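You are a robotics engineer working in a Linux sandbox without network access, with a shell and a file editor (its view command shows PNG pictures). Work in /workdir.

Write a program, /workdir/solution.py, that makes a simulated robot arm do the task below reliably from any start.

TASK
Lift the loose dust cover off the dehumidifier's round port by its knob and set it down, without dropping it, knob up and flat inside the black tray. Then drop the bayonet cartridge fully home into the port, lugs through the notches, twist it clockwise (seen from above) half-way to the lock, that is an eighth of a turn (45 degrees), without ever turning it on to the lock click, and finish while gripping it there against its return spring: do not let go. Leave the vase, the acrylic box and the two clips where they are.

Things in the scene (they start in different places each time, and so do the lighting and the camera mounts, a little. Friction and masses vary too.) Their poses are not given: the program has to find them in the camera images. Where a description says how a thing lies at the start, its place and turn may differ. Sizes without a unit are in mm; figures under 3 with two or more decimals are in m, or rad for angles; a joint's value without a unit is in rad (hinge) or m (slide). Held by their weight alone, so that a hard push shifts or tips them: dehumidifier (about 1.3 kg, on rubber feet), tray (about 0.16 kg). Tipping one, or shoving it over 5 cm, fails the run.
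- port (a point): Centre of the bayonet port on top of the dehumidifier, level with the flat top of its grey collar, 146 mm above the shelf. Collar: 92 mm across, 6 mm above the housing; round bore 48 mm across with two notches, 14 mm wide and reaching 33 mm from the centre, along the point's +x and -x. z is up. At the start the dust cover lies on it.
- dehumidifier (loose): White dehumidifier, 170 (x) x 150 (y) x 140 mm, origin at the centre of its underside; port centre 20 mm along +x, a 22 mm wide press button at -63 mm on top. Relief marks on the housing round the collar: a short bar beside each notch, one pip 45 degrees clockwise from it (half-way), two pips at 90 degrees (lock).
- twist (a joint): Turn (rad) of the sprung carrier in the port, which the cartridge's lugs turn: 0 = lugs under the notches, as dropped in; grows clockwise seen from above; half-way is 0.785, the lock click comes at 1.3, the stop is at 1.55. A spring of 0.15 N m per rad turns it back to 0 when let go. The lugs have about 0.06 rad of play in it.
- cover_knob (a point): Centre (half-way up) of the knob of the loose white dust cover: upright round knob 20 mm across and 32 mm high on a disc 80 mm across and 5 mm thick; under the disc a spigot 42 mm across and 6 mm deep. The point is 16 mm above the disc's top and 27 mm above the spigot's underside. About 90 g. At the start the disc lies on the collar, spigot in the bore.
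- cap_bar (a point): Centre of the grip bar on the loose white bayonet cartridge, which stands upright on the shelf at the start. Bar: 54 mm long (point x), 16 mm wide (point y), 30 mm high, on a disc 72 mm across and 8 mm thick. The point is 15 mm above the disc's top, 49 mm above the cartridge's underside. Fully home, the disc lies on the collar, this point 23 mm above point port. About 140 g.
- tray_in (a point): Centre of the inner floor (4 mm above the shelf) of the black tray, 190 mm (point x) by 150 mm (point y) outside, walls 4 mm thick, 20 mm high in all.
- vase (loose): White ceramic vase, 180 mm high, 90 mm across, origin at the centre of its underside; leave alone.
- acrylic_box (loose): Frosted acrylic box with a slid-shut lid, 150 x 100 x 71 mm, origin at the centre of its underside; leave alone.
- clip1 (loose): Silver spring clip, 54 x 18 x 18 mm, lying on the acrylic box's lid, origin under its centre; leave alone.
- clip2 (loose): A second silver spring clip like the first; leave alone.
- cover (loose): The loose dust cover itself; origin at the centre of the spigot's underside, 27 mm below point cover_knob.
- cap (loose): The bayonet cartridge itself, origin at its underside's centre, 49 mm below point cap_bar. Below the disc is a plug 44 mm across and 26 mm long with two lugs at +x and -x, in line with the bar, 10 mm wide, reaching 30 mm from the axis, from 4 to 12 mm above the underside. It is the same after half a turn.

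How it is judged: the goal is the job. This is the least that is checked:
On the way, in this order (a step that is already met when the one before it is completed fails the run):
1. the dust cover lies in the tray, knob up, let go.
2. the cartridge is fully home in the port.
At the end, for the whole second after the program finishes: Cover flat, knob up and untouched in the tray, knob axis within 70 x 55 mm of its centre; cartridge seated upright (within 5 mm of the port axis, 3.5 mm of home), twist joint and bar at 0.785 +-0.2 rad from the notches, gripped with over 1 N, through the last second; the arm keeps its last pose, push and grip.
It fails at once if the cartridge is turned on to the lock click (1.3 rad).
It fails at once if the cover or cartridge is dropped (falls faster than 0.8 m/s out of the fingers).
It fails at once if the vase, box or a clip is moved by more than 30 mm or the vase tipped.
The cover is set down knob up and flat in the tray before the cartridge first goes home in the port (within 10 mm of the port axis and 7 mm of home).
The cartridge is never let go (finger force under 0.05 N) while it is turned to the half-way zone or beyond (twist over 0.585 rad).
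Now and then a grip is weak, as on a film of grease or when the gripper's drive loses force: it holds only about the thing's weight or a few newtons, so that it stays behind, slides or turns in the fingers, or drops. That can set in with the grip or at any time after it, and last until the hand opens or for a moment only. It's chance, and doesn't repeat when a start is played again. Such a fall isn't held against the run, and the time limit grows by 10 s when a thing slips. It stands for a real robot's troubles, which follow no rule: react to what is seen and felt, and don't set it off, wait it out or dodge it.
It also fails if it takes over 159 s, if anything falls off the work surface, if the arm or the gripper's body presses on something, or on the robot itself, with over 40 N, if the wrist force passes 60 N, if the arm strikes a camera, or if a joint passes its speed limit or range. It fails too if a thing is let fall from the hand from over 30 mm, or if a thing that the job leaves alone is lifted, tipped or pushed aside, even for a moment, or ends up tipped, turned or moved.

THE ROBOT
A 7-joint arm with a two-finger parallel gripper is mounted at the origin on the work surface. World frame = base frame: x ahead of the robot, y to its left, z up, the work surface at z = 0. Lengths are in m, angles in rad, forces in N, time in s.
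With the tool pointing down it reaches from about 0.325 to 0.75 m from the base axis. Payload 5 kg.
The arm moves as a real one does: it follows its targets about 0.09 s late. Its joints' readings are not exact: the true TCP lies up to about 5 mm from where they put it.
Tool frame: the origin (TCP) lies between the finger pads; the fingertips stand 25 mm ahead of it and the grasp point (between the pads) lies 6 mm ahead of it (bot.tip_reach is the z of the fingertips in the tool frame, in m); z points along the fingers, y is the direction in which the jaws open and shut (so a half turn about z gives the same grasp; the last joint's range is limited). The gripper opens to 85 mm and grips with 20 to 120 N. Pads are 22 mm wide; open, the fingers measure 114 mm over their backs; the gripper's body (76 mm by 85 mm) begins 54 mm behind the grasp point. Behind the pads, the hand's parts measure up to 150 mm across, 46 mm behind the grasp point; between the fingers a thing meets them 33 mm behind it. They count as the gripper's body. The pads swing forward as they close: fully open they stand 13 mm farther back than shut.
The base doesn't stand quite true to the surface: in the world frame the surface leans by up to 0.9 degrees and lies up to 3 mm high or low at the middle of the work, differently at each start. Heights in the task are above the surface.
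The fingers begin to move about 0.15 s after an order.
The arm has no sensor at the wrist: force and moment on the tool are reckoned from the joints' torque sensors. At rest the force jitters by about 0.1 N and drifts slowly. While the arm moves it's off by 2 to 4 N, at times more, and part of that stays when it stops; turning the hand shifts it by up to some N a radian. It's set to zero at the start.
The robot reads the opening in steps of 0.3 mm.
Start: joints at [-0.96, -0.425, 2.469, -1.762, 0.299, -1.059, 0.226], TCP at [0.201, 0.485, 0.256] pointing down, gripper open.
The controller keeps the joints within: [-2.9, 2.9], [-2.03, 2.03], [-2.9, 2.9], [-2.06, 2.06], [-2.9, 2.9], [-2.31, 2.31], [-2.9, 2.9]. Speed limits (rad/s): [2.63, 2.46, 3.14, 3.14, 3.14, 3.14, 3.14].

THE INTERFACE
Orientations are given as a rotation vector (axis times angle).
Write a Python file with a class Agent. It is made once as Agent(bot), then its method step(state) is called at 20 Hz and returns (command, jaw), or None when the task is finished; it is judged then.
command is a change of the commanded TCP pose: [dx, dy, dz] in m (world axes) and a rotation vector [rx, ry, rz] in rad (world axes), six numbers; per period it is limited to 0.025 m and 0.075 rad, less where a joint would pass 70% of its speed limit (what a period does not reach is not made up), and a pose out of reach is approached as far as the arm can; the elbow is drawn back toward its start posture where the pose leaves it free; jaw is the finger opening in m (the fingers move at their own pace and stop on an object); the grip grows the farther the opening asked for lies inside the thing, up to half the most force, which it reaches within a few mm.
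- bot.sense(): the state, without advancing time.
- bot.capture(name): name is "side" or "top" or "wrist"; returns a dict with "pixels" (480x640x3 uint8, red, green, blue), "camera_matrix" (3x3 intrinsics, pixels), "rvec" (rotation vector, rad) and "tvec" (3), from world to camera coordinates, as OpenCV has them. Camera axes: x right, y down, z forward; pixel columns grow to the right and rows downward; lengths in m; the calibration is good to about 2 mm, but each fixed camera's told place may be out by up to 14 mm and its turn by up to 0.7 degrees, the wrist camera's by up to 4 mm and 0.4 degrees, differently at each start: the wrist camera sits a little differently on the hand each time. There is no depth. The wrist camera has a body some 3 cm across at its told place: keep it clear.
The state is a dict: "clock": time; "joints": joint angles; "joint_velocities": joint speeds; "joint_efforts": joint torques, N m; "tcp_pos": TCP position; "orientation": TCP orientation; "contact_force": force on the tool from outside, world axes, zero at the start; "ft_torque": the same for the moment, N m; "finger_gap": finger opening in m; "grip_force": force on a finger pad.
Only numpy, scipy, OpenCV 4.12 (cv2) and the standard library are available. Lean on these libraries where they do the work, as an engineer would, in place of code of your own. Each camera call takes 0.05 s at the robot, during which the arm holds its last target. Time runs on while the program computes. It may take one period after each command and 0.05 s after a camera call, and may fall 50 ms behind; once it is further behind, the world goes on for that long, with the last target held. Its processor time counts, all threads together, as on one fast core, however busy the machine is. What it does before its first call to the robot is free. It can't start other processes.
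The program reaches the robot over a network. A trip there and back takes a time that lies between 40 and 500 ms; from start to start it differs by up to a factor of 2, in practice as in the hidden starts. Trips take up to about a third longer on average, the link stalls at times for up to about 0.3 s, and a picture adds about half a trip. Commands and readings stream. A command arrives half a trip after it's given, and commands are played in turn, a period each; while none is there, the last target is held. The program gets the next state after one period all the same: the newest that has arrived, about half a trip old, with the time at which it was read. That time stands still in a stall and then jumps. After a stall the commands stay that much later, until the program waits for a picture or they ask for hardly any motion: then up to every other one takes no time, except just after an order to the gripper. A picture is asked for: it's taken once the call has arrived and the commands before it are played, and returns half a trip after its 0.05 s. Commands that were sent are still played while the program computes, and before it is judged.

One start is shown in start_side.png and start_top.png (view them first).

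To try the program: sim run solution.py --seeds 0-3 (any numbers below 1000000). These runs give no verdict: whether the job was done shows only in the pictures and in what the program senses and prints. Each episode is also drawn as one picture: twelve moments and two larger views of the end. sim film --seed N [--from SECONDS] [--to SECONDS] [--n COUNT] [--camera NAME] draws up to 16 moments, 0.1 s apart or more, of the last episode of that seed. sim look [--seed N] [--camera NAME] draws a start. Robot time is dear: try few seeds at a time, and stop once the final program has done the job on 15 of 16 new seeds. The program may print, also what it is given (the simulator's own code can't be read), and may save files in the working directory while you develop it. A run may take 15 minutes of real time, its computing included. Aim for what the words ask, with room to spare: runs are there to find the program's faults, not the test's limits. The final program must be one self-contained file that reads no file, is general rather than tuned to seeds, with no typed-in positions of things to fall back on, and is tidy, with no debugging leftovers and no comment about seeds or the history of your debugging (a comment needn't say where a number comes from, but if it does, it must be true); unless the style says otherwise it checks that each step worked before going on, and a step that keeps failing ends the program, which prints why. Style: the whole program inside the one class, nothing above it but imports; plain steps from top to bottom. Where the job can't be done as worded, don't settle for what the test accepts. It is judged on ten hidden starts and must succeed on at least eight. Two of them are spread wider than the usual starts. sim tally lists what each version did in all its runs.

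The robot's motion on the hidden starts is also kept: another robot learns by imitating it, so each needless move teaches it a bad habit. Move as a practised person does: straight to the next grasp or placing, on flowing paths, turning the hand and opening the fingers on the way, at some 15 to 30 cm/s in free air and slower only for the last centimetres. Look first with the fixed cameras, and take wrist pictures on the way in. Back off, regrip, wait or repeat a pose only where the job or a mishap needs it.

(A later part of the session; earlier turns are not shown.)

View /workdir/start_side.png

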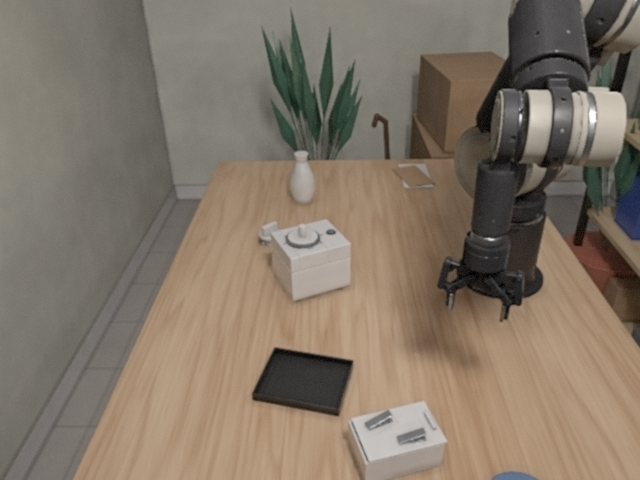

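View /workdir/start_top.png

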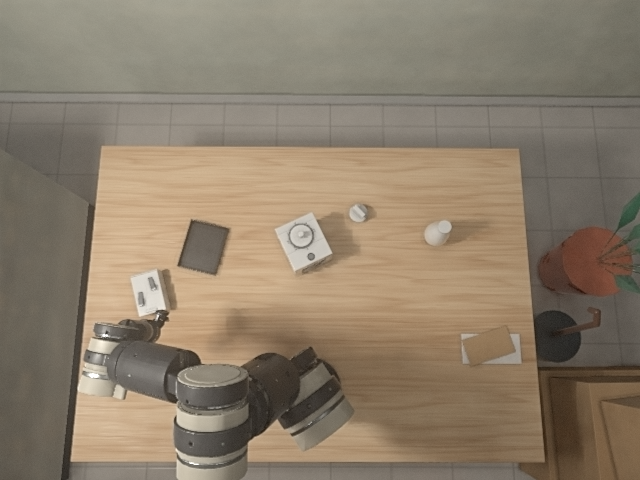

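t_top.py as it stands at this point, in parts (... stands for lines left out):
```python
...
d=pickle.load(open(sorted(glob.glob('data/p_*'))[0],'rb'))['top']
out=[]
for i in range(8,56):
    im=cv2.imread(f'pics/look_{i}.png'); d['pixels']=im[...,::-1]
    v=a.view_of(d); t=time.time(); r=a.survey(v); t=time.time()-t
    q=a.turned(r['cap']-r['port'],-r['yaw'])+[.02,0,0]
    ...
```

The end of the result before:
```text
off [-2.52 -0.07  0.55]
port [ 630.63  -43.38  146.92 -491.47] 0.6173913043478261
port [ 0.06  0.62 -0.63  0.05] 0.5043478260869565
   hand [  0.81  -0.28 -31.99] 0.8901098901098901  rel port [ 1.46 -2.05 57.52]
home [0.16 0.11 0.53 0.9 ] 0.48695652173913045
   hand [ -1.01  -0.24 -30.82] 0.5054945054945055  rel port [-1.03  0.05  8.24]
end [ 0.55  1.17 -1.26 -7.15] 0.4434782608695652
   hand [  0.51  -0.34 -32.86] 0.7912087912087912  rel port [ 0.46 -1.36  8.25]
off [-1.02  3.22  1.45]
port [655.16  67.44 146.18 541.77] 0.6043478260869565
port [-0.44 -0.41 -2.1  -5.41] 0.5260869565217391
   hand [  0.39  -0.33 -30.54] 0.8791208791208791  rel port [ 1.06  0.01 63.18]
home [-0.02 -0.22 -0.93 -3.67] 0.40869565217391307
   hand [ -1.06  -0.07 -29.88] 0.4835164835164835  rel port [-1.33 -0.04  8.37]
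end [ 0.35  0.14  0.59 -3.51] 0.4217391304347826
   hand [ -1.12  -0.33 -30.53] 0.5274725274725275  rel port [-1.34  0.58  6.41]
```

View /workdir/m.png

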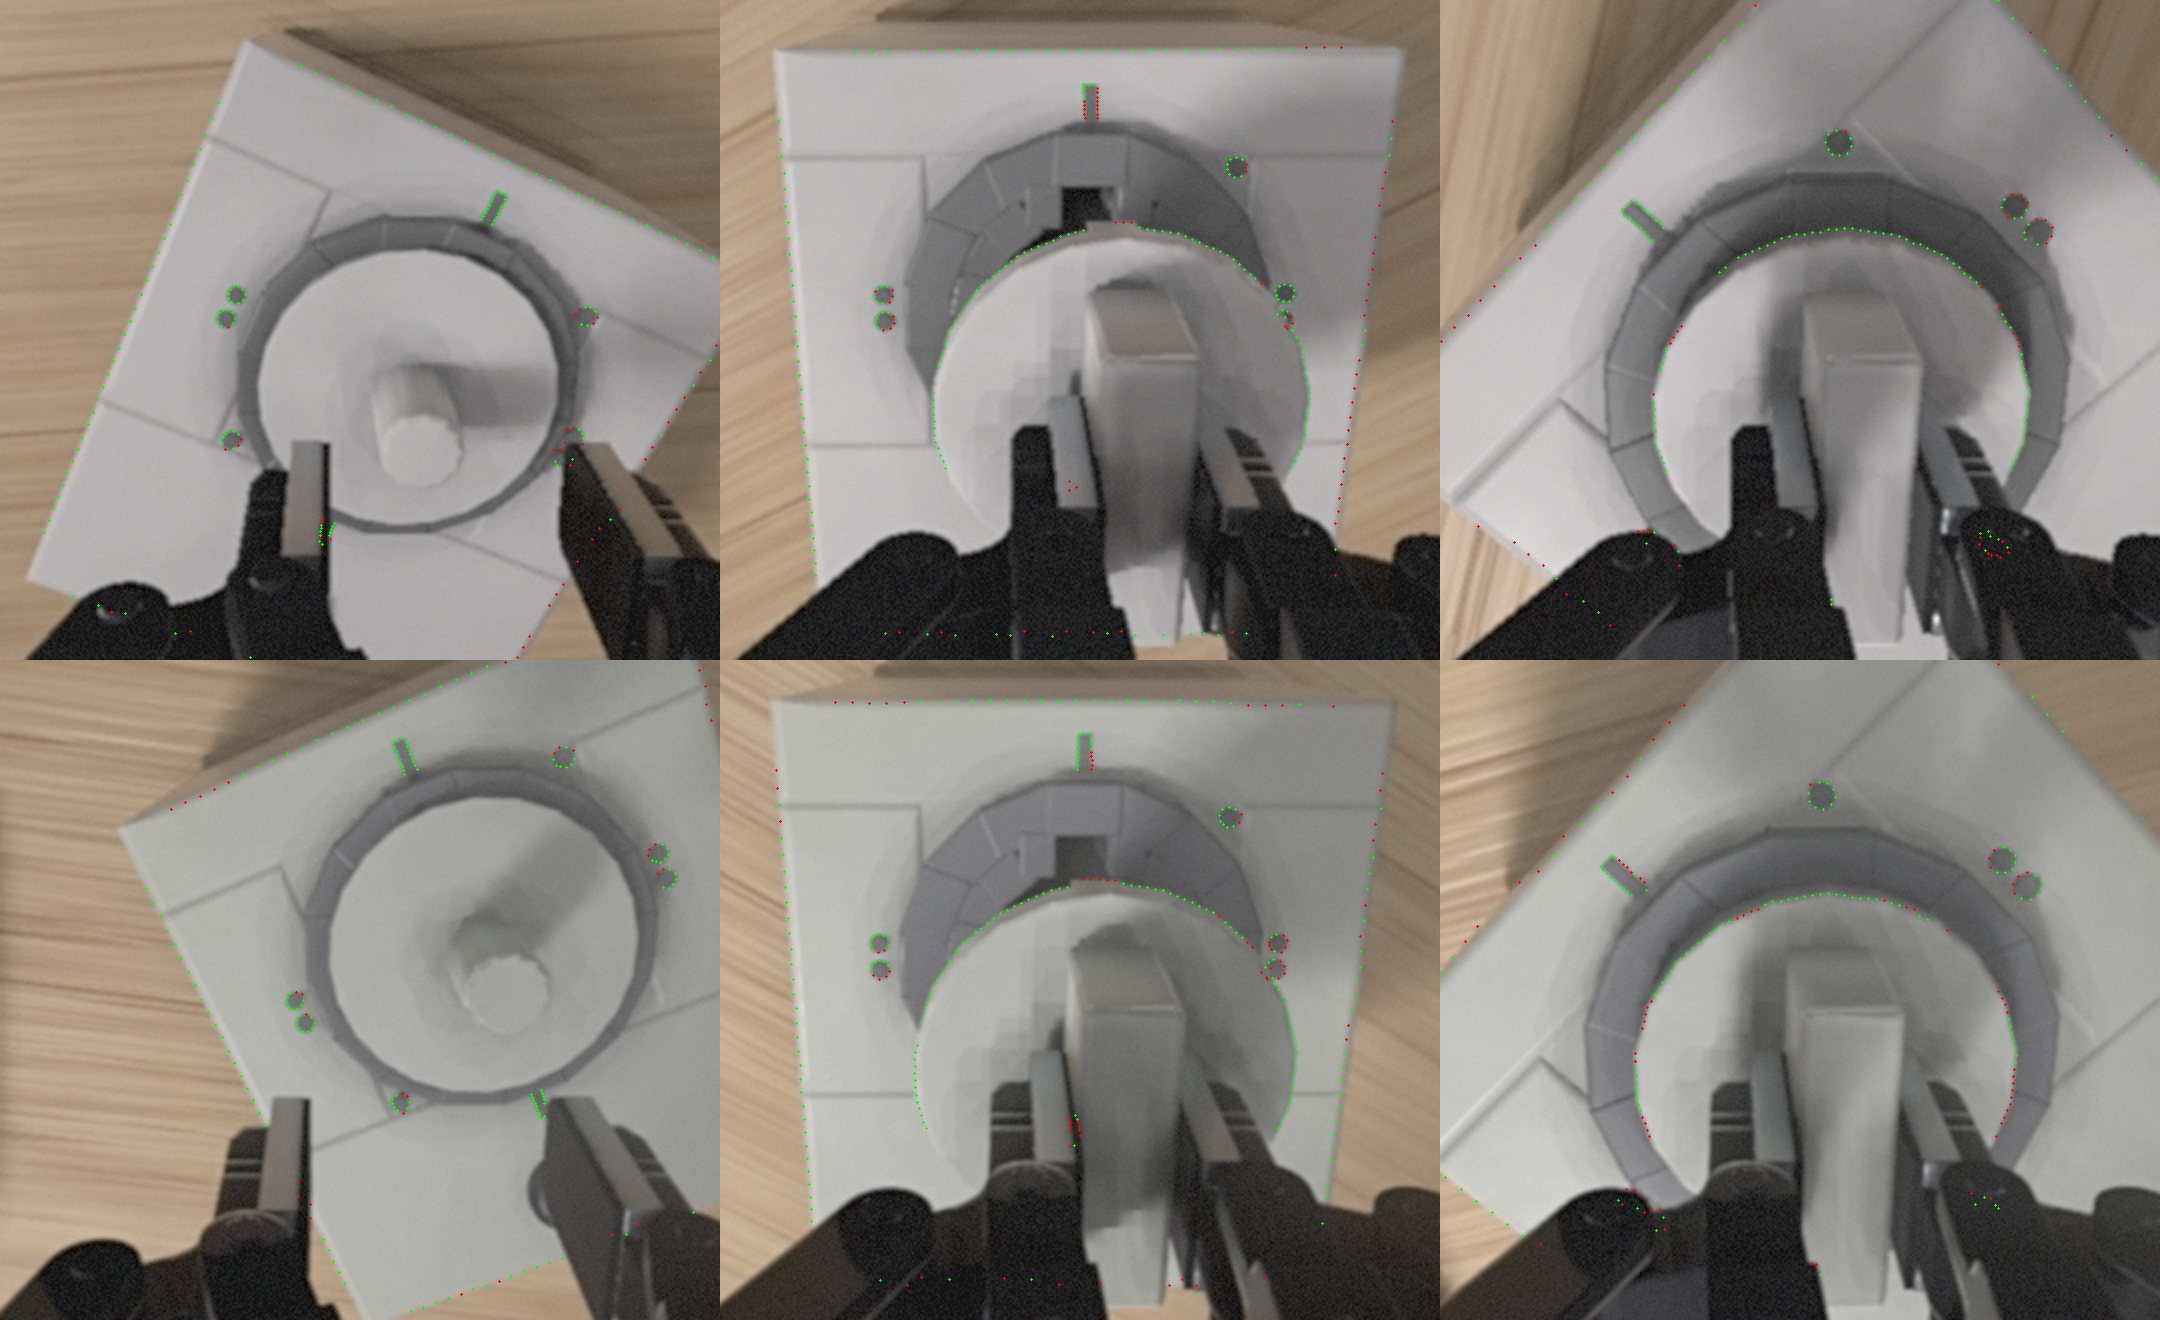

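```bash
cd /workdir; cat > solution.py <<'E'
from types import SimpleNamespace

import cv2
import numpy as np
from scipy.optimize import least_squares
from scipy.spatial.transform import Rotation


class Agent:
    """Moves the dust cover to the tray, seats the cartridge and holds it half-way to the lock.

    The tool always points down, so a pose is [x, y, z, yaw]. A thing's pose is that of the top
    of its disc, the port's that of the top of the collar, the tray's that of its inner floor.
    The hand frame has its origin at the TCP, x toward the wrist camera and z up.
    """

    PERIOD = 0.05
    TRIES = 4
    WORK_AREA = (0.22, 0.88, -0.72, 0.72)
    PORT_HEIGHT = 0.146
    TWIST = 0.81            # an eighth of a turn and a little for the play of the lugs
    TIP_GAP = 0.009         # between the fingertips and the disc of a held thing
    HEADROOM = 0.025        # under whatever hangs lowest from the travelling hand
    FIRM, LIGHT = 0.0018, 0.0003    # how far inside a thing the jaws are ordered
    TOUCH_FORCE = 8.0

    # ------------------------------------------------------------------ the job

    def __init__(self, bot):
        self.bot = bot
        self.steps = self.job()

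    def step(self, state):
        self.state = state
        try:
            return next(self.steps, None)
        except RuntimeError as reason:
            print("Stopped:", reason)
            return None

    def job(self):
        self.survey()
        self.calibrate_wrist_camera()
        yield from self.find_port()
        yield from self.until_done(self.move_cover_to_tray)
        yield from self.until_done(self.seat_cartridge)
        yield from self.until_done(self.twist_cartridge)
        print("Done: the cover is in the tray and the cartridge is held half-way to the lock.")

    def until_done(self, step):
        """Run a step, which returns what went wrong or None, until it works."""
        for _ in range(self.TRIES):
            trouble = yield from step()
            if trouble is None:
                return
            print(f"{self.state['clock']:.1f} s: {trouble}")
        raise RuntimeError(f"{step.__name__} failed {self.TRIES} times; the last time, {trouble}")

    def survey(self):
        """Find everything roughly in the top picture, each find being blanked out for the next."""
        view = self.view_of(self.bot.capture("top"))
        red, grey = view.smooth[..., 0].copy(), view.smooth.mean(2)
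        warmth = (red - view.smooth[..., 2]) / (grey + 1)
        red, grey, warmth = (a / np.median(self.plan_view(view, a, 0, self.WORK_AREA, 0.01))
                             for a in (red, grey, warmth))
        pale = np.clip((0.95 - warmth) / 0.3, 0, 1) * np.clip((grey - 0.45) / 0.2, 0, 1)
        white = np.clip((0.8 - warmth) / 0.4, 0, 1) * np.clip((grey - 0.55) / 0.25, 0, 1)
        black = np.clip((1.0 - warmth) / 0.3, 0, 1) * np.clip((0.85 - red) / 0.25, 0, 1)
        kernel = np.ones((9, 9), np.uint8)
        marks = cv2.morphologyEx(grey, cv2.MORPH_BLACKHAT, kernel) * cv2.morphologyEx(white, cv2.MORPH_CLOSE, kernel)

        self.port = self.match(view, marks, self.PORT_HEIGHT, "port", lambda x, y: abs(np.hypot(x, y) - 0.043) - 0.004)
        button = np.array([[x - 0.083, y, -0.004] for x in (-0.006, 0, 0.006) for y in (-0.006, 0, 0.006)])
        turns = self.turns(self.port, np.radians(np.arange(-180, 180)))
        self.port = turns[self.sample(marks, self.project(view, self.placed(button, turns))).mean(1).argmax()]
        self.blank(view, (white, pale, black), self.housing(), (0.089, 0.079), (0, 0.14))

        yaws = np.radians(np.arange(-90, 90, 10))
        self.tray = self.match(view, black, 0.015, "tray", lambda x, y: np.maximum(abs(x) - 0.095, abs(y) - 0.075), yaws)
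        self.tray[2] = 0.004
        self.blank(view, (white, pale), self.tray, (0.095, 0.075), (0, 0.02))
        self.box = self.match(view, white, 0.05, "box", lambda x, y: np.maximum(abs(x) - 0.075, abs(y) - 0.052), yaws)
        self.blank(view, (white, pale), self.box, (0.08, 0.055), (0, 0.071))
        cartridge = self.match(view, (white + pale) / 2, 0.034, "cartridge", lambda x, y: np.hypot(x, y) - 0.036)
        self.blank(view, (white, pale), cartridge, (0.04, 0.04), (0.034,))
        self.vase = self.match(view, pale, 0.08, "vase", lambda x, y: np.hypot(x, y) - 0.048)

        x, y = cartridge[:2]
        slope_x, slope_y = np.gradient(self.plan_view(view, grey, 0.05, (x - 0.02, x + 0.02, y - 0.02, y + 0.02), 0.002))
        cartridge[3] = np.angle(np.sum((slope_x + 1j * slope_y) ** 2)) / 2 + np.pi / 2
        self.cover = SimpleNamespace(name="cover", pose=self.port + [0, 0, 0.005, 0], doubt=0.0,
                                     radius=0.0398, thickness=0.005, depth=0.011, handle=0.032, width=0.020)
        self.cartridge = SimpleNamespace(name="cartridge", pose=cartridge, doubt=0.03,
                                         radius=0.0357, thickness=0.008, depth=0.034, handle=0.030, width=0.016)

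    def calibrate_wrist_camera(self):
        """Find how the camera sits on the hand from the inner edges of the open finger pads."""
        asked = self.bot.sense()["clock"]
        told = self.view_of(self.bot.capture("wrist"))
        self.state = self.bot.sense()
        self.delay = np.clip((self.state["clock"] - asked) / 1.6, 0.1, 0.6) + 0.12
        self.pose, self.jaw, self.held = self.sensed_pose(), self.state["finger_gap"], None
        axes = Rotation.from_rotvec(self.state["orientation"]).as_matrix() * [1, -1, -1]
        self.mount = SimpleNamespace(rot=told.rot @ axes, eye=(told.eye - self.pose[:3]) @ axes)
        y, z = self.jaw / 2, -self.tip_reach(self.jaw)
        pads = np.vstack([self.outline([[-0.011, y, z + 0.026], [-0.011, y, z], [0.011, y, z]], -1, 0.001),
                          self.outline([[0.011, -y, z], [-0.011, -y, z], [-0.011, -y, z + 0.026]], -1, 0.001)])
        offset, quality = self.fit(self.from_hand(told), pads, np.zeros(4), (20, 8, 3, 2))
        if quality < 0.5 or np.linalg.norm(offset[:3]) > 0.009:
            raise RuntimeError("the finger pads were not recognised in the wrist picture")
        self.mount.shift = -offset[:3]
        self.mount.eye += self.mount.shift

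    def find_port(self):
        """Look at the port on the way in to the cover, and correct the whole survey by it."""
        self.jaw = self.cover.width + 0.022
        yield from self.move([[*self.port[:2], self.port[2] + 0.105, self.outward(self.port)]])
        view = yield from self.wrist_picture()
        collar = self.rim(view, self.port, 0.0465, 0.006, -1, 48)
        port = self.search(view, collar, self.shifts(self.port, 0.046))
        port, quality = self.fit_housing(view, port)
        if quality < 0.4:
            raise RuntimeError("the port was not recognised in the wrist picture")
        for pose in (self.cover.pose, self.cartridge.pose, self.tray, self.box, self.vase):
            pose[:3] += port[:3] - self.port[:3]
        self.port, self.view = port, view

    def move_cover_to_tray(self):
        cover = self.cover
        if self.view is None:
            yield from self.look_for(cover, self.outward(cover.pose))
        if not self.locate(cover, self.cartridge):
            return "the cover was not seen lying knob up"
        if np.all(abs(self.relative(cover.pose, self.tray)) < [0.05, 0.03, cover.depth + 0.005]):
            return None
        if not (yield from self.grasp(cover, self.clear_yaw(cover.pose, self.pose[3] + self.any_turn()))):
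            return "the grip on the cover did not take"

        resting = self.tray + [0, 0, cover.depth, 0]
        yaw = self.clear_yaw(resting, self.outward(resting) + self.any_turn())
        if not (yield from self.travel([*resting[:2], resting[2] + 0.08, yaw], rise=0.04)):
            return "the cover slipped out of the fingers"
        view = yield from self.wrist_picture()
        if not self.still_held():
            return "the cover slipped out of the fingers"
        self.fit_tray(view)
        level = self.fit_held(view)

        touched = yield from self.lower(self.tray + [0, 0, cover.depth, 0], yaw, 0.004 if level else 0.03)
        height = self.sensed_pose()[2] + self.hold[2] - cover.depth - self.tray[2]
        yield from self.release(self.tray + [0, 0, cover.depth, 0])
        if not (level and touched and abs(height) < 0.005):
            return "the cover was not felt to settle flat on the tray's floor"

    def seat_cartridge(self):
        cartridge = self.cartridge
        if self.held is None:
            yield from self.look_for(cartridge, self.bar_grip()[0])
            if not self.locate(cartridge, self.cover):
                return "the cartridge was not seen standing upright"
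            yaw, cartridge.width = self.bar_grip()
            if not (yield from self.grasp(cartridge, yaw)):
                return "the grip on the cartridge did not take"
            if np.all(abs(self.relative(cartridge.pose, self.port)) < [0.005, 0.005, cartridge.thickness + 0.005]):
                return None

        plug = cartridge.depth - cartridge.thickness
        above = self.port[2] + self.HEADROOM + cartridge.depth - self.hold[2]
        if not (yield from self.travel([*self.port[:2], above, self.insertion_yaw()], rise=0.02)):
            return "the cartridge slipped out of the fingers"
        view = yield from self.wrist_picture()
        if not self.still_held():
            return "the cartridge slipped out of the fingers"
        port, quality = self.fit_housing(view, self.port)
        if quality < 0.4:
            return "the port was not recognised under the cartridge"
        self.port = port
        if not self.fit_held(view) or not 0.004 < self.tip_room() < 0.021:
            yield from self.put_back()
            return "the cartridge had shifted in the fingers"

        home = self.port + [0, 0, cartridge.thickness, 0]
        touched = yield from self.lower(home, self.insertion_yaw(), plug + 0.002)
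        if not self.still_held():
            return "the cartridge slipped out of the fingers"
        if touched and self.sensed_pose()[2] + self.hold[2] - home[2] > 0.004:
            self.jaw = cartridge.width - self.FIRM
            return "the cartridge caught on the way into the port"

    def twist_cartridge(self):
        cartridge, untwisted = self.cartridge, self.pose.copy()
        home = self.port + [0, 0, cartridge.thickness, 0]
        home[:3] = self.placed(self.hold[None, :3], untwisted)[0]
        arc = [self.hand_pose(home, untwisted[3] - a) for a in np.linspace(0, self.TWIST, 5)]
        trouble = "the grip on the seated cartridge did not take"
        if (yield from self.close(cartridge)):
            yield from self.move(arc[1:], speed=0.18)
            view = yield from self.wrist_picture()
            port, quality = self.fit_housing(view, self.port)
            twist = self.wrap(port[3] - self.sensed_pose()[3] - self.hold[3], np.pi)
            if not self.firmly_held():
                trouble = "the grip gave way against the spring"
            elif quality < 0.3 or abs(twist - self.TWIST) > 0.1:
                trouble = "the cartridge was not seen to stand half-way to the lock"
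            else:
                return None
            yield from self.move(arc[-2::-1], speed=0.18)
            yield from self.pause(0.3)
        self.jaw = cartridge.width + 0.015
        yield from self.pause(0.5)
        return trouble

    # ------------------------------------------------------------------ handling things

    def look_for(self, thing, yaw):
        """Bring the open hand over a thing, higher the less its place is known, and take a picture."""
        self.jaw = thing.width + 0.022
        height = max(self.port[2] + 0.05, thing.pose[2] + 0.1, self.port[2] + 0.8 * thing.doubt)
        yield from self.travel([*thing.pose[:2], height, yaw], rise=0.06)
        self.view = yield from self.wrist_picture()

    def grasp(self, thing, yaw):
        self.jaw = thing.width + 0.02
        self.hold = np.array([0, 0, -self.tip_reach(thing.width) - self.TIP_GAP, thing.pose[3] - yaw])
        goal = self.hand_pose(thing.pose, yaw)
        turned_by = min(max(goal[2] + 0.045, self.safe_height(goal, 0)), self.pose[2])
        yield from self.move([[*goal[:2], turned_by, yaw], goal], last=(0.012, 0.07))
        if (yield from self.close(thing)):
            return True
        self.held, thing.doubt = None, 0.02
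        return False

    def close(self, thing):
        """Close the jaws, easing off near the thing because the pads swing down as they shut."""
        self.held, goal = thing, thing.width - self.FIRM
        while self.jaw > goal:
            self.jaw = max(goal, self.jaw - max(0.0007, 0.5 * (self.jaw - thing.width)))
            yield from self.send(self.pose)
        return (yield from self.wait_for(self.firmly_held))

    def firmly_held(self):
        return self.state["grip_force"] > 15 and abs(self.state["finger_gap"] - self.held.width + 0.001) < 0.0015

    def still_held(self):
        """Whether the held thing still presses on the pads; if not, note where it was lost."""
        if self.state["grip_force"] > 0.15:
            return True
        self.held.pose[:2], self.held.doubt, self.held = self.state["tcp_pos"][:2], 0.12, None
        return False

    def lower(self, resting, yaw, guarded):
        """Lower the held thing to its resting pose, feeling for a touch over the last `guarded` metres.

        The grip is eased so that the thing slides in the pads before the force gets high, and the
        command never runs further ahead of the delayed readings than the thing has room to slide.
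        """
        goal = self.hand_pose(resting, yaw)
        free_force, entry = self.state["contact_force"][2], min(goal[2] + guarded, self.pose[2] - 0.005)
        lead = np.clip(self.tip_room() - 0.001, 0.003, 0.009)
        speed = lead / (self.delay + 0.05)
        self.jaw = self.held.width - self.LIGHT
        over = [[*goal[:2], z, yaw] for z in (entry + 0.4 * (self.pose[2] - entry), entry)]
        yield from self.move(over, speed=0.15, end_speed=speed)
        bottom, deadline = goal[2] - 0.005, self.state["clock"] + 3 + 2 * guarded / speed
        while self.state["clock"] < deadline:
            sensed = self.state["tcp_pos"][2]
            if sensed < entry + 0.002 and self.state["contact_force"][2] - free_force > self.TOUCH_FORCE:
                yield from self.send(self.pose + [0, 0, 0.0005, 0])
                return True
            if sensed < bottom + 0.0005:
                break
            pace = speed if self.pose[2] > goal[2] else 0.003
            z = max(self.pose[2] - pace * self.PERIOD, min(sensed, entry) - lead, bottom)
            yield from self.send([*goal[:2], min(z, self.pose[2]), yaw])
        return False

    def release(self, resting):
        thing = self.held
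        thing.pose[:3], thing.doubt, self.held = resting[:3], 0.03, None
        self.jaw = thing.width + 0.02
        if not (yield from self.wait_for(lambda: self.state["finger_gap"] > thing.width + 0.002)):
            raise RuntimeError("the fingers did not open")

    def put_back(self):
        """Stand the held thing where it was picked up, so that it can be gripped afresh."""
        resting, yaw = self.held.pose.copy(), self.held.pose[3] - self.hold[3]
        if (yield from self.travel([*resting[:2], resting[2] + 0.08, yaw], rise=0.0)):
            yield from self.lower(resting, yaw, 0.02)
            yield from self.release(resting)

    def hand_pose(self, pose, yaw):
        """The hand pose of a given yaw that brings the held thing to a place."""
        return np.r_[self.placed(-self.hold[None, :3], np.r_[pose[:3], yaw])[0], yaw]

    def tip_reach(self, gap):
        return self.bot.tip_reach - 0.013 * (gap / 0.085) ** 2.5

    def tip_room(self):
        return -self.hold[2] - self.tip_reach(self.held.width)

    # ------------------------------------------------------------------ choosing turns and routes

    def housing(self):
        return np.r_[self.placed(np.array([[-0.02, 0, 0]]), self.port)[0], self.port[3]]

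    def obstacles(self, points):
        """For each standing thing: its horizontal distance from the points and the height of its top."""
        surface = self.port[2] - self.PORT_HEIGHT
        blocks = [(self.housing(), (0.085, 0.075), 0.146), (self.box, (0.08, 0.055), 0.089),
                  (self.vase, (0.045, 0.045), 0.18), (self.tray, (0.095, 0.075), 0.02)]
        return [(np.linalg.norm(np.maximum(abs(self.relative(points, pose)[..., :2]) - half, 0), axis=-1), surface + top)
                for pose, half, top in blocks]

    def safe_height(self, points, hang):
        """The TCP height at which the hand may pass and turn, with something reaching `hang` below it."""
        return np.max([np.where(distance < 0.06, top + hang + self.HEADROOM * (hang > 0), (top - 0.025) * (distance < 0.11))
                       for distance, top in self.obstacles(points)], axis=0)

    def clearance(self, pose, yaw, width):
        """How close the hand comes to anything while it grips a thing at a pose."""
        jaw = width / 2 + 0.01
        parts = [(0.011, jaw + 0.015, -0.025), (0.02, jaw + 0.03, 0.01), (0.02, 0.066 + 0.22 * jaw, 0.04), (0.04, 0.044, 0.048)]
        points = [[x * i, y * j, z] for x, y, z in parts for i in (-1, 0, 1) for j in (-1, 0, 1)]
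        points += [self.mount.eye + [0.016 * i, 0.016 * j, -0.016] for i in (-1, 1) for j in (-1, 1)]
        points = self.placed(np.array(points), np.r_[pose[:2], pose[2] + 0.034, yaw])
        return min(np.maximum(distance, points[:, 2] - top).min() for distance, top in self.obstacles(points)[:3])

    def turn_cost(self, pose, yaw, width):
        """Penalise a tight fit and a wrist wound toward the end of its range."""
        return 300 * max(0, 0.015 - self.clearance(pose, yaw, width)) + 20 * max(0, abs(yaw - self.outward(pose)) - 2.3)

    def clear_yaw(self, pose, yaws):
        """The first of the yaws that leaves the hand the most room it needs at a pose."""
        return min(yaws, key=lambda yaw: self.turn_cost(pose, yaw, self.cover.width))

    def bar_grip(self):
        """The yaw and width of the best grip on the bar: across it, or by its ends where room is short."""
        pose = self.cartridge.pose
        grips = [(self.wrap(pose[3], np.pi) + k * np.pi / 2, 0.054 if k % 2 else 0.016) for k in range(-3, 4)]
        return min(grips, key=lambda grip: self.turn_cost(pose, *grip) + 2.0 * (grip[1] > 0.03)
                   + 0.4 * abs(grip[0] - self.pose[3]) + 0.2 * abs(grip[0] - self.port[3]))

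    def insertion_yaw(self):
        """The nearest hand yaw that lines the lugs up with the notches and leaves range for the twist."""
        yaws = self.wrap(self.port[3] - self.hold[3], np.pi) + np.pi * np.arange(-1, 2)
        usable = yaws[abs(yaws - self.TWIST / 2 - self.outward(self.port)) < 2.0]
        return usable[abs(usable - self.pose[3]).argmin()]

    @staticmethod
    def any_turn():
        return np.array(sorted(np.arange(-8, 9) * 0.25, key=abs))

    @staticmethod
    def outward(pose):
        return np.arctan2(pose[1], pose[0])

    # ------------------------------------------------------------------ moving

    def sensed_pose(self):
        x_axis = Rotation.from_rotvec(self.state["orientation"]).apply([1, 0, 0])
        radial = self.outward(self.state["tcp_pos"])
        return np.r_[self.state["tcp_pos"], radial + self.wrap(self.outward(x_axis) - radial)]

    def send(self, pose):
        change, self.pose = pose - self.pose, np.array(pose)
        yield [*change[:3], 0.0, 0.0, change[3]], self.jaw

    def pause(self, seconds):
        for _ in range(round(seconds / self.PERIOD)):
            yield from self.send(self.pose)

    def wait_for(self, condition, seconds=1.5):
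        deadline = self.state["clock"] + seconds
        while not condition() and self.state["clock"] < deadline:
            yield from self.send(self.pose)
        return condition()

    def move(self, waypoints, **pace):
        for pose in self.trajectory(waypoints, **pace):
            yield from self.send(pose)

    def travel(self, goal, rise):
        """Go to a pose by the lowest arch over what stands between; stop early if the load is lost."""
        line = np.linspace(self.pose, goal, 60)
        hang = self.held.depth - self.hold[2] if self.held else self.bot.tip_reach
        heights = np.maximum(self.safe_height(line, hang), min(self.pose[2], goal[2]))
        heights[-1] = max(heights[-1], goal[2])
        if np.linalg.norm(line[-1, :2] - line[0, :2]) > 0.01:
            heights[0] = max(heights[0], self.pose[2] + rise)
        corners = [0]
        while corners[-1] < len(line) - 1:
            slopes = (heights[corners[-1] + 1:] - heights[corners[-1]]) / np.arange(1, len(line) - corners[-1])
            corners.append(len(line) - 1 - slopes[::-1].argmax())
        line[:, 2] = heights
        if np.linalg.norm(line[-1, :2] - line[0, :2]) <= 0.01:
            corners = []
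        for pose in self.trajectory([*line[corners], goal]):
            before = self.pose
            yield from self.send(pose)
            if self.held and not self.still_held():
                for fraction in (0.8, 0.6, 0.4, 0.2):
                    yield from self.send(self.pose + fraction * (pose - before))
                return False
        return True

    def trajectory(self, waypoints, speed=0.28, last=(0.0, 0.0), end_speed=0.0):
        """One pose a period through the waypoints, with rounded corners and bounded acceleration.

        `last` is a (length, speed) for a slower final stretch; a radian of yaw counts as 0.2 m.
        """
        scale = np.array([1, 1, 1, 0.2])
        nodes = np.array([self.pose, *waypoints]) * scale
        nodes = nodes[np.r_[np.linalg.norm(np.diff(nodes, axis=0), axis=1) > 0.003, True] | (np.arange(len(nodes)) == 0)]
        t = np.linspace(0, 1, 40)[:, None]
        curve = [nodes[:1]]
        for before, corner, after in zip(nodes, nodes[1:], nodes[2:]):
            p, q = (corner + (n - corner) * 0.05 / max(0.1, np.linalg.norm(n - corner)) for n in (before, after))
            curve.append((1 - t) ** 2 * p + 2 * t * (1 - t) * corner + t ** 2 * q)
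        curve = np.vstack(curve + [nodes[-1:]])
        along = np.r_[0, np.cumsum(np.linalg.norm(np.diff(curve, axis=0), axis=1))]
        if along[-1] < 1e-4:
            return []
        s, ds = np.linspace(0, along[-1], 10 + int(along[-1] / 0.002), retstep=True)
        path = np.column_stack([np.interp(s, along, c) for c in curve.T])
        bend = np.linalg.norm(np.gradient(np.gradient(path, ds, axis=0), ds, axis=0), axis=1)
        limit = np.minimum(np.where(s[-1] - s < last[0], last[1], speed), np.sqrt(1.2 / (bend + 1e-6)))
        limit[[0, -1]] = 0, end_speed
        v = np.sqrt((limit ** 2 + 2 * 0.7 * abs(s[:, None] - s)).min(1))
        time = np.r_[0, np.cumsum(2 * ds / (v[1:] + v[:-1]))]
        ticks = np.linspace(0, time[-1], int(np.ceil(time[-1] / self.PERIOD)) + 1)[1:]
        return np.column_stack([np.interp(ticks, time, c) for c in path.T]) / scale

    # ------------------------------------------------------------------ measuring in wrist pictures

    def wrist_picture(self):
        yield from self.pause(0.1)
        view = self.view_of(self.bot.capture("wrist"))
        self.state = self.bot.sense()
        view.eye += view.rot.T @ self.mount.rot @ self.mount.shift
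        return view

    def locate(self, thing, other):
        """Find a free-standing thing in the last picture, wherever near its old place it may stand."""
        view, self.view = self.view, None
        poses = self.shifts(thing.pose, thing.doubt)
        on_housing = self.obstacles(poses)[0][0] == 0
        poses[:, 2] = self.port[2] + thing.depth - np.where(on_housing, 0.003, self.PORT_HEIGHT)
        poses = poses[np.linalg.norm(poses[:, :2] - other.pose[:2], axis=1) > 0.05]
        poses = np.vstack([poses, self.shifts(self.port + [0, 0, thing.thickness, 0], 0.004)])
        poses[:, 3] = 0
        guess = self.search(view, self.rim(view, np.r_[thing.pose[:3], 0], thing.radius, thing.thickness, 0, 40), poses)
        disc = self.unhidden(view, self.rim(view, guess, thing.radius, thing.thickness), guess)
        pose, quality = self.fit(view, disc, guess, (6, 3, 2), free=(0, 1, 2))
        found = quality > 0.5 and abs(pose[2] - guess[2]) < 0.014
        if found and thing is self.cartridge:
            bar = self.rectangle(-0.027, 0.027, 0.008, thing.handle, 0, 0.002)
            pose = self.search(view, bar, self.turns(pose, np.radians(np.arange(0, 180, 2))))
            pose, quality = self.fit(view, bar, pose, (3, 2), free=(3,))
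            found = quality > 0.25
        if found:
            thing.pose = pose
        else:
            thing.doubt = min(0.24, 0.06 + 1.5 * thing.doubt)
        return found

    def fit_housing(self, view, guess):
        """The port's pose from the outline of the housing's top and the relief marks on it."""
        edges = [self.rectangle(-0.105, 0.065, 0.075, -0.006, 0, 0.003)]
        for side in (1, -1):
            edges.append(self.rectangle(side * 0.0525 - 0.0045, side * 0.0525 + 0.0045, 0.0015, -0.0052, -1, 0.0012))
            for x, y in ((0.0036, -0.052), (-0.0036, -0.052), (0.0368, -0.0368)):
                edges.append(self.rim(view, guess, 0.0023, 0, -1, 10) + [side * x, side * y, -0.0052, 0, 0, 0, 0])
        return self.fit(view, self.unhidden(view, np.vstack(edges), guess), guess, (8, 4, 2))

    def fit_tray(self, view):
        edges = self.unhidden(view, self.rectangle(-0.095, 0.095, 0.075, 0.016, -1, 0.004), self.tray)
        poses = np.vstack([self.shifts(self.tray + [0, 0, 0, turn], 0.021, 0.003) for turn in np.arange(-3, 4) * 0.04])
        tray, quality = self.fit(view, edges, self.search(view, edges[::2], poses), (8, 4, 2))
        if quality < 0.3 or abs(tray[2] - self.tray[2]) > 0.012:
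            raise RuntimeError("the tray was not recognised under the cover")
        self.tray = tray

    def fit_held(self, view):
        """Measure where the held thing's disc sits in the hand; False if it does not hang level."""
        view, thing = self.from_hand(view), self.held
        start = np.r_[self.hold[:3], 0]
        disc = self.rim(view, start, thing.radius, thing.thickness, 0, 150)
        disc = disc[(disc[:, 0] > 0.016) | (disc[:, 0] > -0.012) & (thing.width < 0.03)]
        poses = [start + [x, 0, z, 0] for x in np.arange(-10, 11) * 0.001 for z in np.arange(-22, 10) * 0.001]
        pose, quality = self.fit(view, disc, self.search(view, disc, np.array(poses)), (4, 2), free=(0, 1, 2))
        if quality > 0.5:
            self.hold[:3] = pose[:3]
        return quality > 0.5

    def unhidden(self, view, edges, pose):
        """The edge samples that lie in the picture and are not behind the fingers or the held thing."""
        points = self.placed(edges[:, :3], pose)
        rays = (points - view.eye) @ view.rot.T @ self.mount.rot
        x, y, _ = (self.mount.eye + rays * (-0.03 - self.mount.eye[2]) / rays[:, 2:]).T
        hidden = (x < -0.022) | (x < 0.014) & (abs(abs(y) - self.jaw / 2 - 0.01) < 0.02)
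        if self.held:
            hidden |= np.hypot(x, y) < self.held.radius + 0.004
        inside = np.all(abs(self.project(view, points) - [320, 240]) < [310, 230], axis=1)
        return edges[inside & ~hidden]

    def from_hand(self, view):
        return SimpleNamespace(**{**vars(view), "rot": self.mount.rot, "eye": self.mount.eye})

    # ------------------------------------------------------------------ edge models
    # An edge sample is [point, direction, polarity]. The thing lies to the left of the direction;
    # polarity is +1 if it is brighter than its surroundings, -1 if darker and 0 if either.

    @staticmethod
    def outline(corners, polarity, spacing):
        samples = []
        for a, b in zip(np.array(corners), np.array(corners[1:])):
            length = np.linalg.norm(b - a)
            samples += [[*(a + t * (b - a)), *(b - a) / length, polarity] for t in np.linspace(0.1, 0.9, int(length / spacing))]
        return np.array(samples)

    def rectangle(self, x0, x1, y, z, polarity, spacing):
        return self.outline([[x0, -y, z], [x1, -y, z], [x1, y, z], [x0, y, z], [x0, -y, z]], polarity, spacing)

    def rim(self, view, pose, radius, thickness, polarity=0, count=90):
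        """A disc's silhouette: its lower edge where the side faces the camera, elsewhere its upper."""
        angles = np.linspace(0, 2 * np.pi, count, endpoint=False)
        c, s = np.cos(angles), np.sin(angles)
        eye = self.relative(view.eye, pose)
        z = -thickness * (c * eye[0] + s * eye[1] > radius)
        return np.column_stack([radius * c, radius * s, z, -s, c, 0 * c, np.full(count, polarity)])

    def contrast(self, view, image, edges, poses, offsets, span):
        """The edges' pixels and outward normals, and the step in colour at offsets along those normals."""
        pixels = self.project(view, self.placed(edges[:, :3], poses))
        along = self.project(view, self.placed(edges[:, :3] + 1e-4 * edges[:, 3:6], poses)) - pixels
        normals = along[..., ::-1] * [-1, 1] / np.linalg.norm(along, axis=-1, keepdims=True)
        inner, outer = (self.sample(image, pixels + (offsets + k) * normals) for k in (-span, span))
        either = np.linalg.norm(inner - outer, axis=-1) / np.sqrt(3)
        return pixels, normals, np.where(edges[:, 6] == 0, either, edges[:, 6] * (inner - outer).mean(-1))

    def search(self, view, edges, poses):
        """The pose at which the picture supports the edges best."""
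        steps = self.contrast(view, cv2.GaussianBlur(view.smooth, (0, 0), 1.2), edges, poses, 0, 1.5)[2]
        return poses[np.sqrt(np.clip(steps, 0, 25)).mean(1).argmax()].copy()

    def fit(self, view, edges, guess, reaches, free=(0, 1, 2, 3)):
        """Pull the edges onto the picture's, looking `reaches` pixels to each side in turn.

        Returns the pose and the share of the samples that end up on an edge.
        """
        pose, free = np.array(guess, float), list(free)
        if len(edges) < 20:
            return pose, 0.0
        for reach in reaches:
            offsets = np.arange(-reach - 0.5, reach + 0.6, 0.5)
            pixels, normals, steps = self.contrast(view, view.smooth, edges, pose, offsets[:, None, None], 0.5)
            peak = steps[1:-1].argmax(0) + 1
            a, b, c = (steps[peak + k, np.arange(len(edges))] for k in (-1, 0, 1))
            seen = (b > 1.5) & (b >= a) & (b >= c)
            if seen.sum() < 10:
                return pose, 0.0
            found = pixels + normals * (offsets[peak] + 0.25 * (c - a) / np.maximum(2 * b - a - c, 1e-3))[:, None]

            def misfit(values):
                pose[free] = values
                return ((self.project(view, self.placed(edges[:, :3], pose)) - found) * normals).sum(1)[seen]

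            result = least_squares(misfit, pose[free], loss="cauchy", f_scale=reach / 4, x_scale="jac", max_nfev=15)
            pose[free] = result.x
        return pose, np.sum(abs(result.fun) < 1.2) / len(edges)

    # ------------------------------------------------------------------ the top picture

    @staticmethod
    def plan_view(view, image, z, area, cell):
        """The image redrawn on the level plane at height z, rows along x and columns along y."""
        x0, x1, y0, y1 = area
        rays = np.array([[0, cell, x0], [cell, 0, y0], [0, 0, z]]) - np.outer(view.eye, [0, 0, 1])
        size = (round((y1 - y0) / cell), round((x1 - x0) / cell))
        return cv2.warpPerspective(image, view.lens @ view.rot @ rays, size, flags=cv2.INTER_LINEAR | cv2.WARP_INVERSE_MAP)

    def match(self, view, image, z, name, outside, yaws=(0.0,), cell=0.003):
        """The pose at which a shape, given by the distance outside it, stands out most from its border."""
        plan = self.plan_view(view, image, z, self.WORK_AREA, cell)
        x, y = np.mgrid[-46:47, -46:47] * cell
        finds = []
        for yaw in yaws:
            distance = outside(np.cos(yaw) * x + np.sin(yaw) * y, np.cos(yaw) * y - np.sin(yaw) * x)
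            shape, border = distance < 0, (distance > cell) & (distance < 4 * cell)
            kernel = np.float32(shape / shape.sum() - border / border.sum())
            _, score, _, (column, row) = cv2.minMaxLoc(cv2.filter2D(plan, -1, kernel, borderType=cv2.BORDER_CONSTANT))
            finds.append((score, self.WORK_AREA[0] + row * cell, self.WORK_AREA[2] + column * cell, z, yaw))
        if max(finds)[0] < 0.12:
            raise RuntimeError(f"the {name} was not found in the top picture")
        return np.array(max(finds)[1:])

    def blank(self, view, images, pose, half, heights):
        corners = np.array([[i * half[0], j * half[1], z - pose[2]] for i in (-1, 1) for j in (-1, 1) for z in heights])
        hull = cv2.convexHull(np.int32(np.round(self.project(view, self.placed(corners, pose)))))
        for image in images:
            cv2.fillConvexPoly(image, hull, 0)

    # ------------------------------------------------------------------ geometry

    @staticmethod
    def view_of(shot):
        rot = Rotation.from_rotvec(np.ravel(shot["rvec"])).as_matrix()
        return SimpleNamespace(smooth=cv2.GaussianBlur(np.float32(shot["pixels"]), (0, 0), 0.8),
                               lens=np.array(shot["camera_matrix"]), rot=rot, eye=-rot.T @ np.ravel(shot["tvec"]))

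    @staticmethod
    def project(view, points):
        rays = (points - view.eye) @ (view.lens @ view.rot).T
        return rays[..., :2] / rays[..., 2:]

    @staticmethod
    def sample(image, pixels):
        return cv2.remap(image, np.float32(pixels), None, cv2.INTER_LINEAR, borderMode=cv2.BORDER_REPLICATE)

    @staticmethod
    def placed(points, poses):
        """Points given in a pose's frame, in the outer frame; for many poses, one row each."""
        c, s = np.cos(poses[..., 3:]), np.sin(poses[..., 3:])
        x, y, z = points.T
        return np.stack([c * x - s * y, s * x + c * y, 0 * c + z], axis=-1) + poses[..., None, :3]

    @staticmethod
    def relative(points, pose):
        return Rotation.from_euler("z", -pose[3]).apply(points[..., :3] - pose[:3])

    @staticmethod
    def shifts(pose, reach, step=0.002):
        offsets = np.linspace(-reach, reach, min(81, 2 * round(reach / step) + 1))
        return pose + np.array([[x, y, 0, 0] for x in offsets for y in offsets])

    @staticmethod
    def turns(pose, yaws):
        return np.array([[*pose[:3], yaw] for yaw in yaws])

    @staticmethod
    def wrap(angle, period=2 * np.pi):
        return (angle + period / 2) % period - period / 2
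E
cat > dbg_tail.txt <<'E'


import pickle, time, sys
_Base = Agent
class _Bot:
    def __init__(s, bot, D): s.b=bot; s.D=D; s.tip_reach=bot.tip_reach
    def sense(s): return s.b.sense()
    def capture(s, n):
        r=s.b.capture(n); s.D['shots'].append((n,r,s.b.sense())); return r
class Agent(_Base):
    def __init__(s, bot):
        np.set_printoptions(precision=1,suppress=True,linewidth=200)
        s.D={'shots':[],'log':[],'fits':[]}; s.name='data/r_%d'%time.time_ns(); s.n=0
        super().__init__(_Bot(bot,s.D)); print(s.name)
    def step(s, st):
        r=super().step(st)
        s.D['log'].append((st,s.pose.copy() if hasattr(s,'pose') else None,getattr(s,'jaw',None)))
        with open(s.name+'.pkl','ab') as f:
            pickle.dump(s.D,f)
        for v in s.D.values(): v.clear()
        return r
    def fit(s, view, edges, guess, reaches, free=(0,1,2,3), **k):
        p,q=super().fit(view,edges,guess,reaches,free,**k)
        who=sys._getframe(1).f_code.co_name
        s.D['fits'].append((who,s.state['clock'],view.rot,view.eye,edges,np.array(guess),p,q))
        print('  %.1f %s'%(s.state['clock'],who),p*1000,'d',(p-guess)*1000,'q %.2f'%q, 'err',(s.sensed_pose()-s.pose)*1000)
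        return p,q
    def lower(s, resting, yaw, guarded):
        f0=s.state['contact_force'].copy(); t=s.state['clock']
        r=yield from super().lower(resting,yaw,guarded)
        print('  lower %.1f-%.1f'%(t,s.state['clock']),r,'touch at %.1f cmd %.1f'%tuple(1000*(z+s.hold[2]-resting[2]) for z in (s.state['tcp_pos'][2],s.pose[2])),'dF',s.state['contact_force']-f0,'grip %.1f'%s.state['grip_force'],'delay %.2f'%s.delay)
        return r
    def close(s, thing):
        r=yield from super().close(thing)
        print('  close %.1f'%s.state['clock'],r,'%.1f N %.1f mm'%(s.state['grip_force'],s.state['finger_gap']*1000),'room %.0f'%(1000*s.clearance(thing.pose,s.pose[3],thing.width)),'q1 %.2f q7 %.2f'%tuple(s.state['joints'][[0,6]]))
        return r
E
cat > go.sh <<'E'
#!/bin/bash
cd /workdir; cat solution.py dbg_tail.txt > dbg.py; sim run dbg.py --seeds $1 | grep -v '^  printed'
E
chmod +x go.sh
cat > t_top.py <<'E'
from util import *
from solution import Agent
d=pickle.load(open(sorted(glob.glob('data/p_*'))[0],'rb'))['top']
class B:
    def capture(s,n): return d
a=Agent(B()); out=[]
for i in range(8,56):
    im=cv2.imread(f'pics/look_{i}.png'); d['pixels']=im[...,::-1].copy()
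    a.survey(); v=a.view_of(d)
    P=lambda p:tuple(np.int32(np.round(a.project(v,p[:3]))))
    c=P(a.cartridge.pose); crop=cv2.resize(im[c[1]-14:c[1]+14,c[0]-14:c[0]+14],(170,170),interpolation=cv2.INTER_CUBIC)
    w=a.cartridge.pose[3]; cv2.line(crop,(85,85),(int(85-80*np.sin(w)),int(85-80*np.cos(w))),(0,0,255))
    for p,c in ((a.port,(0,0,255)),(a.tray,(0,255,0)),(a.box,(255,0,0)),(a.cartridge.pose,(255,0,255)),(a.vase,(0,255,255))): cv2.circle(im,P(p),2,c,-1)
    out.append(np.hstack([im[160:330,130:490],crop]))
cv2.imwrite('m.png',grid(out,4))
E
python3 t_top.py
```

View /workdir/m.png

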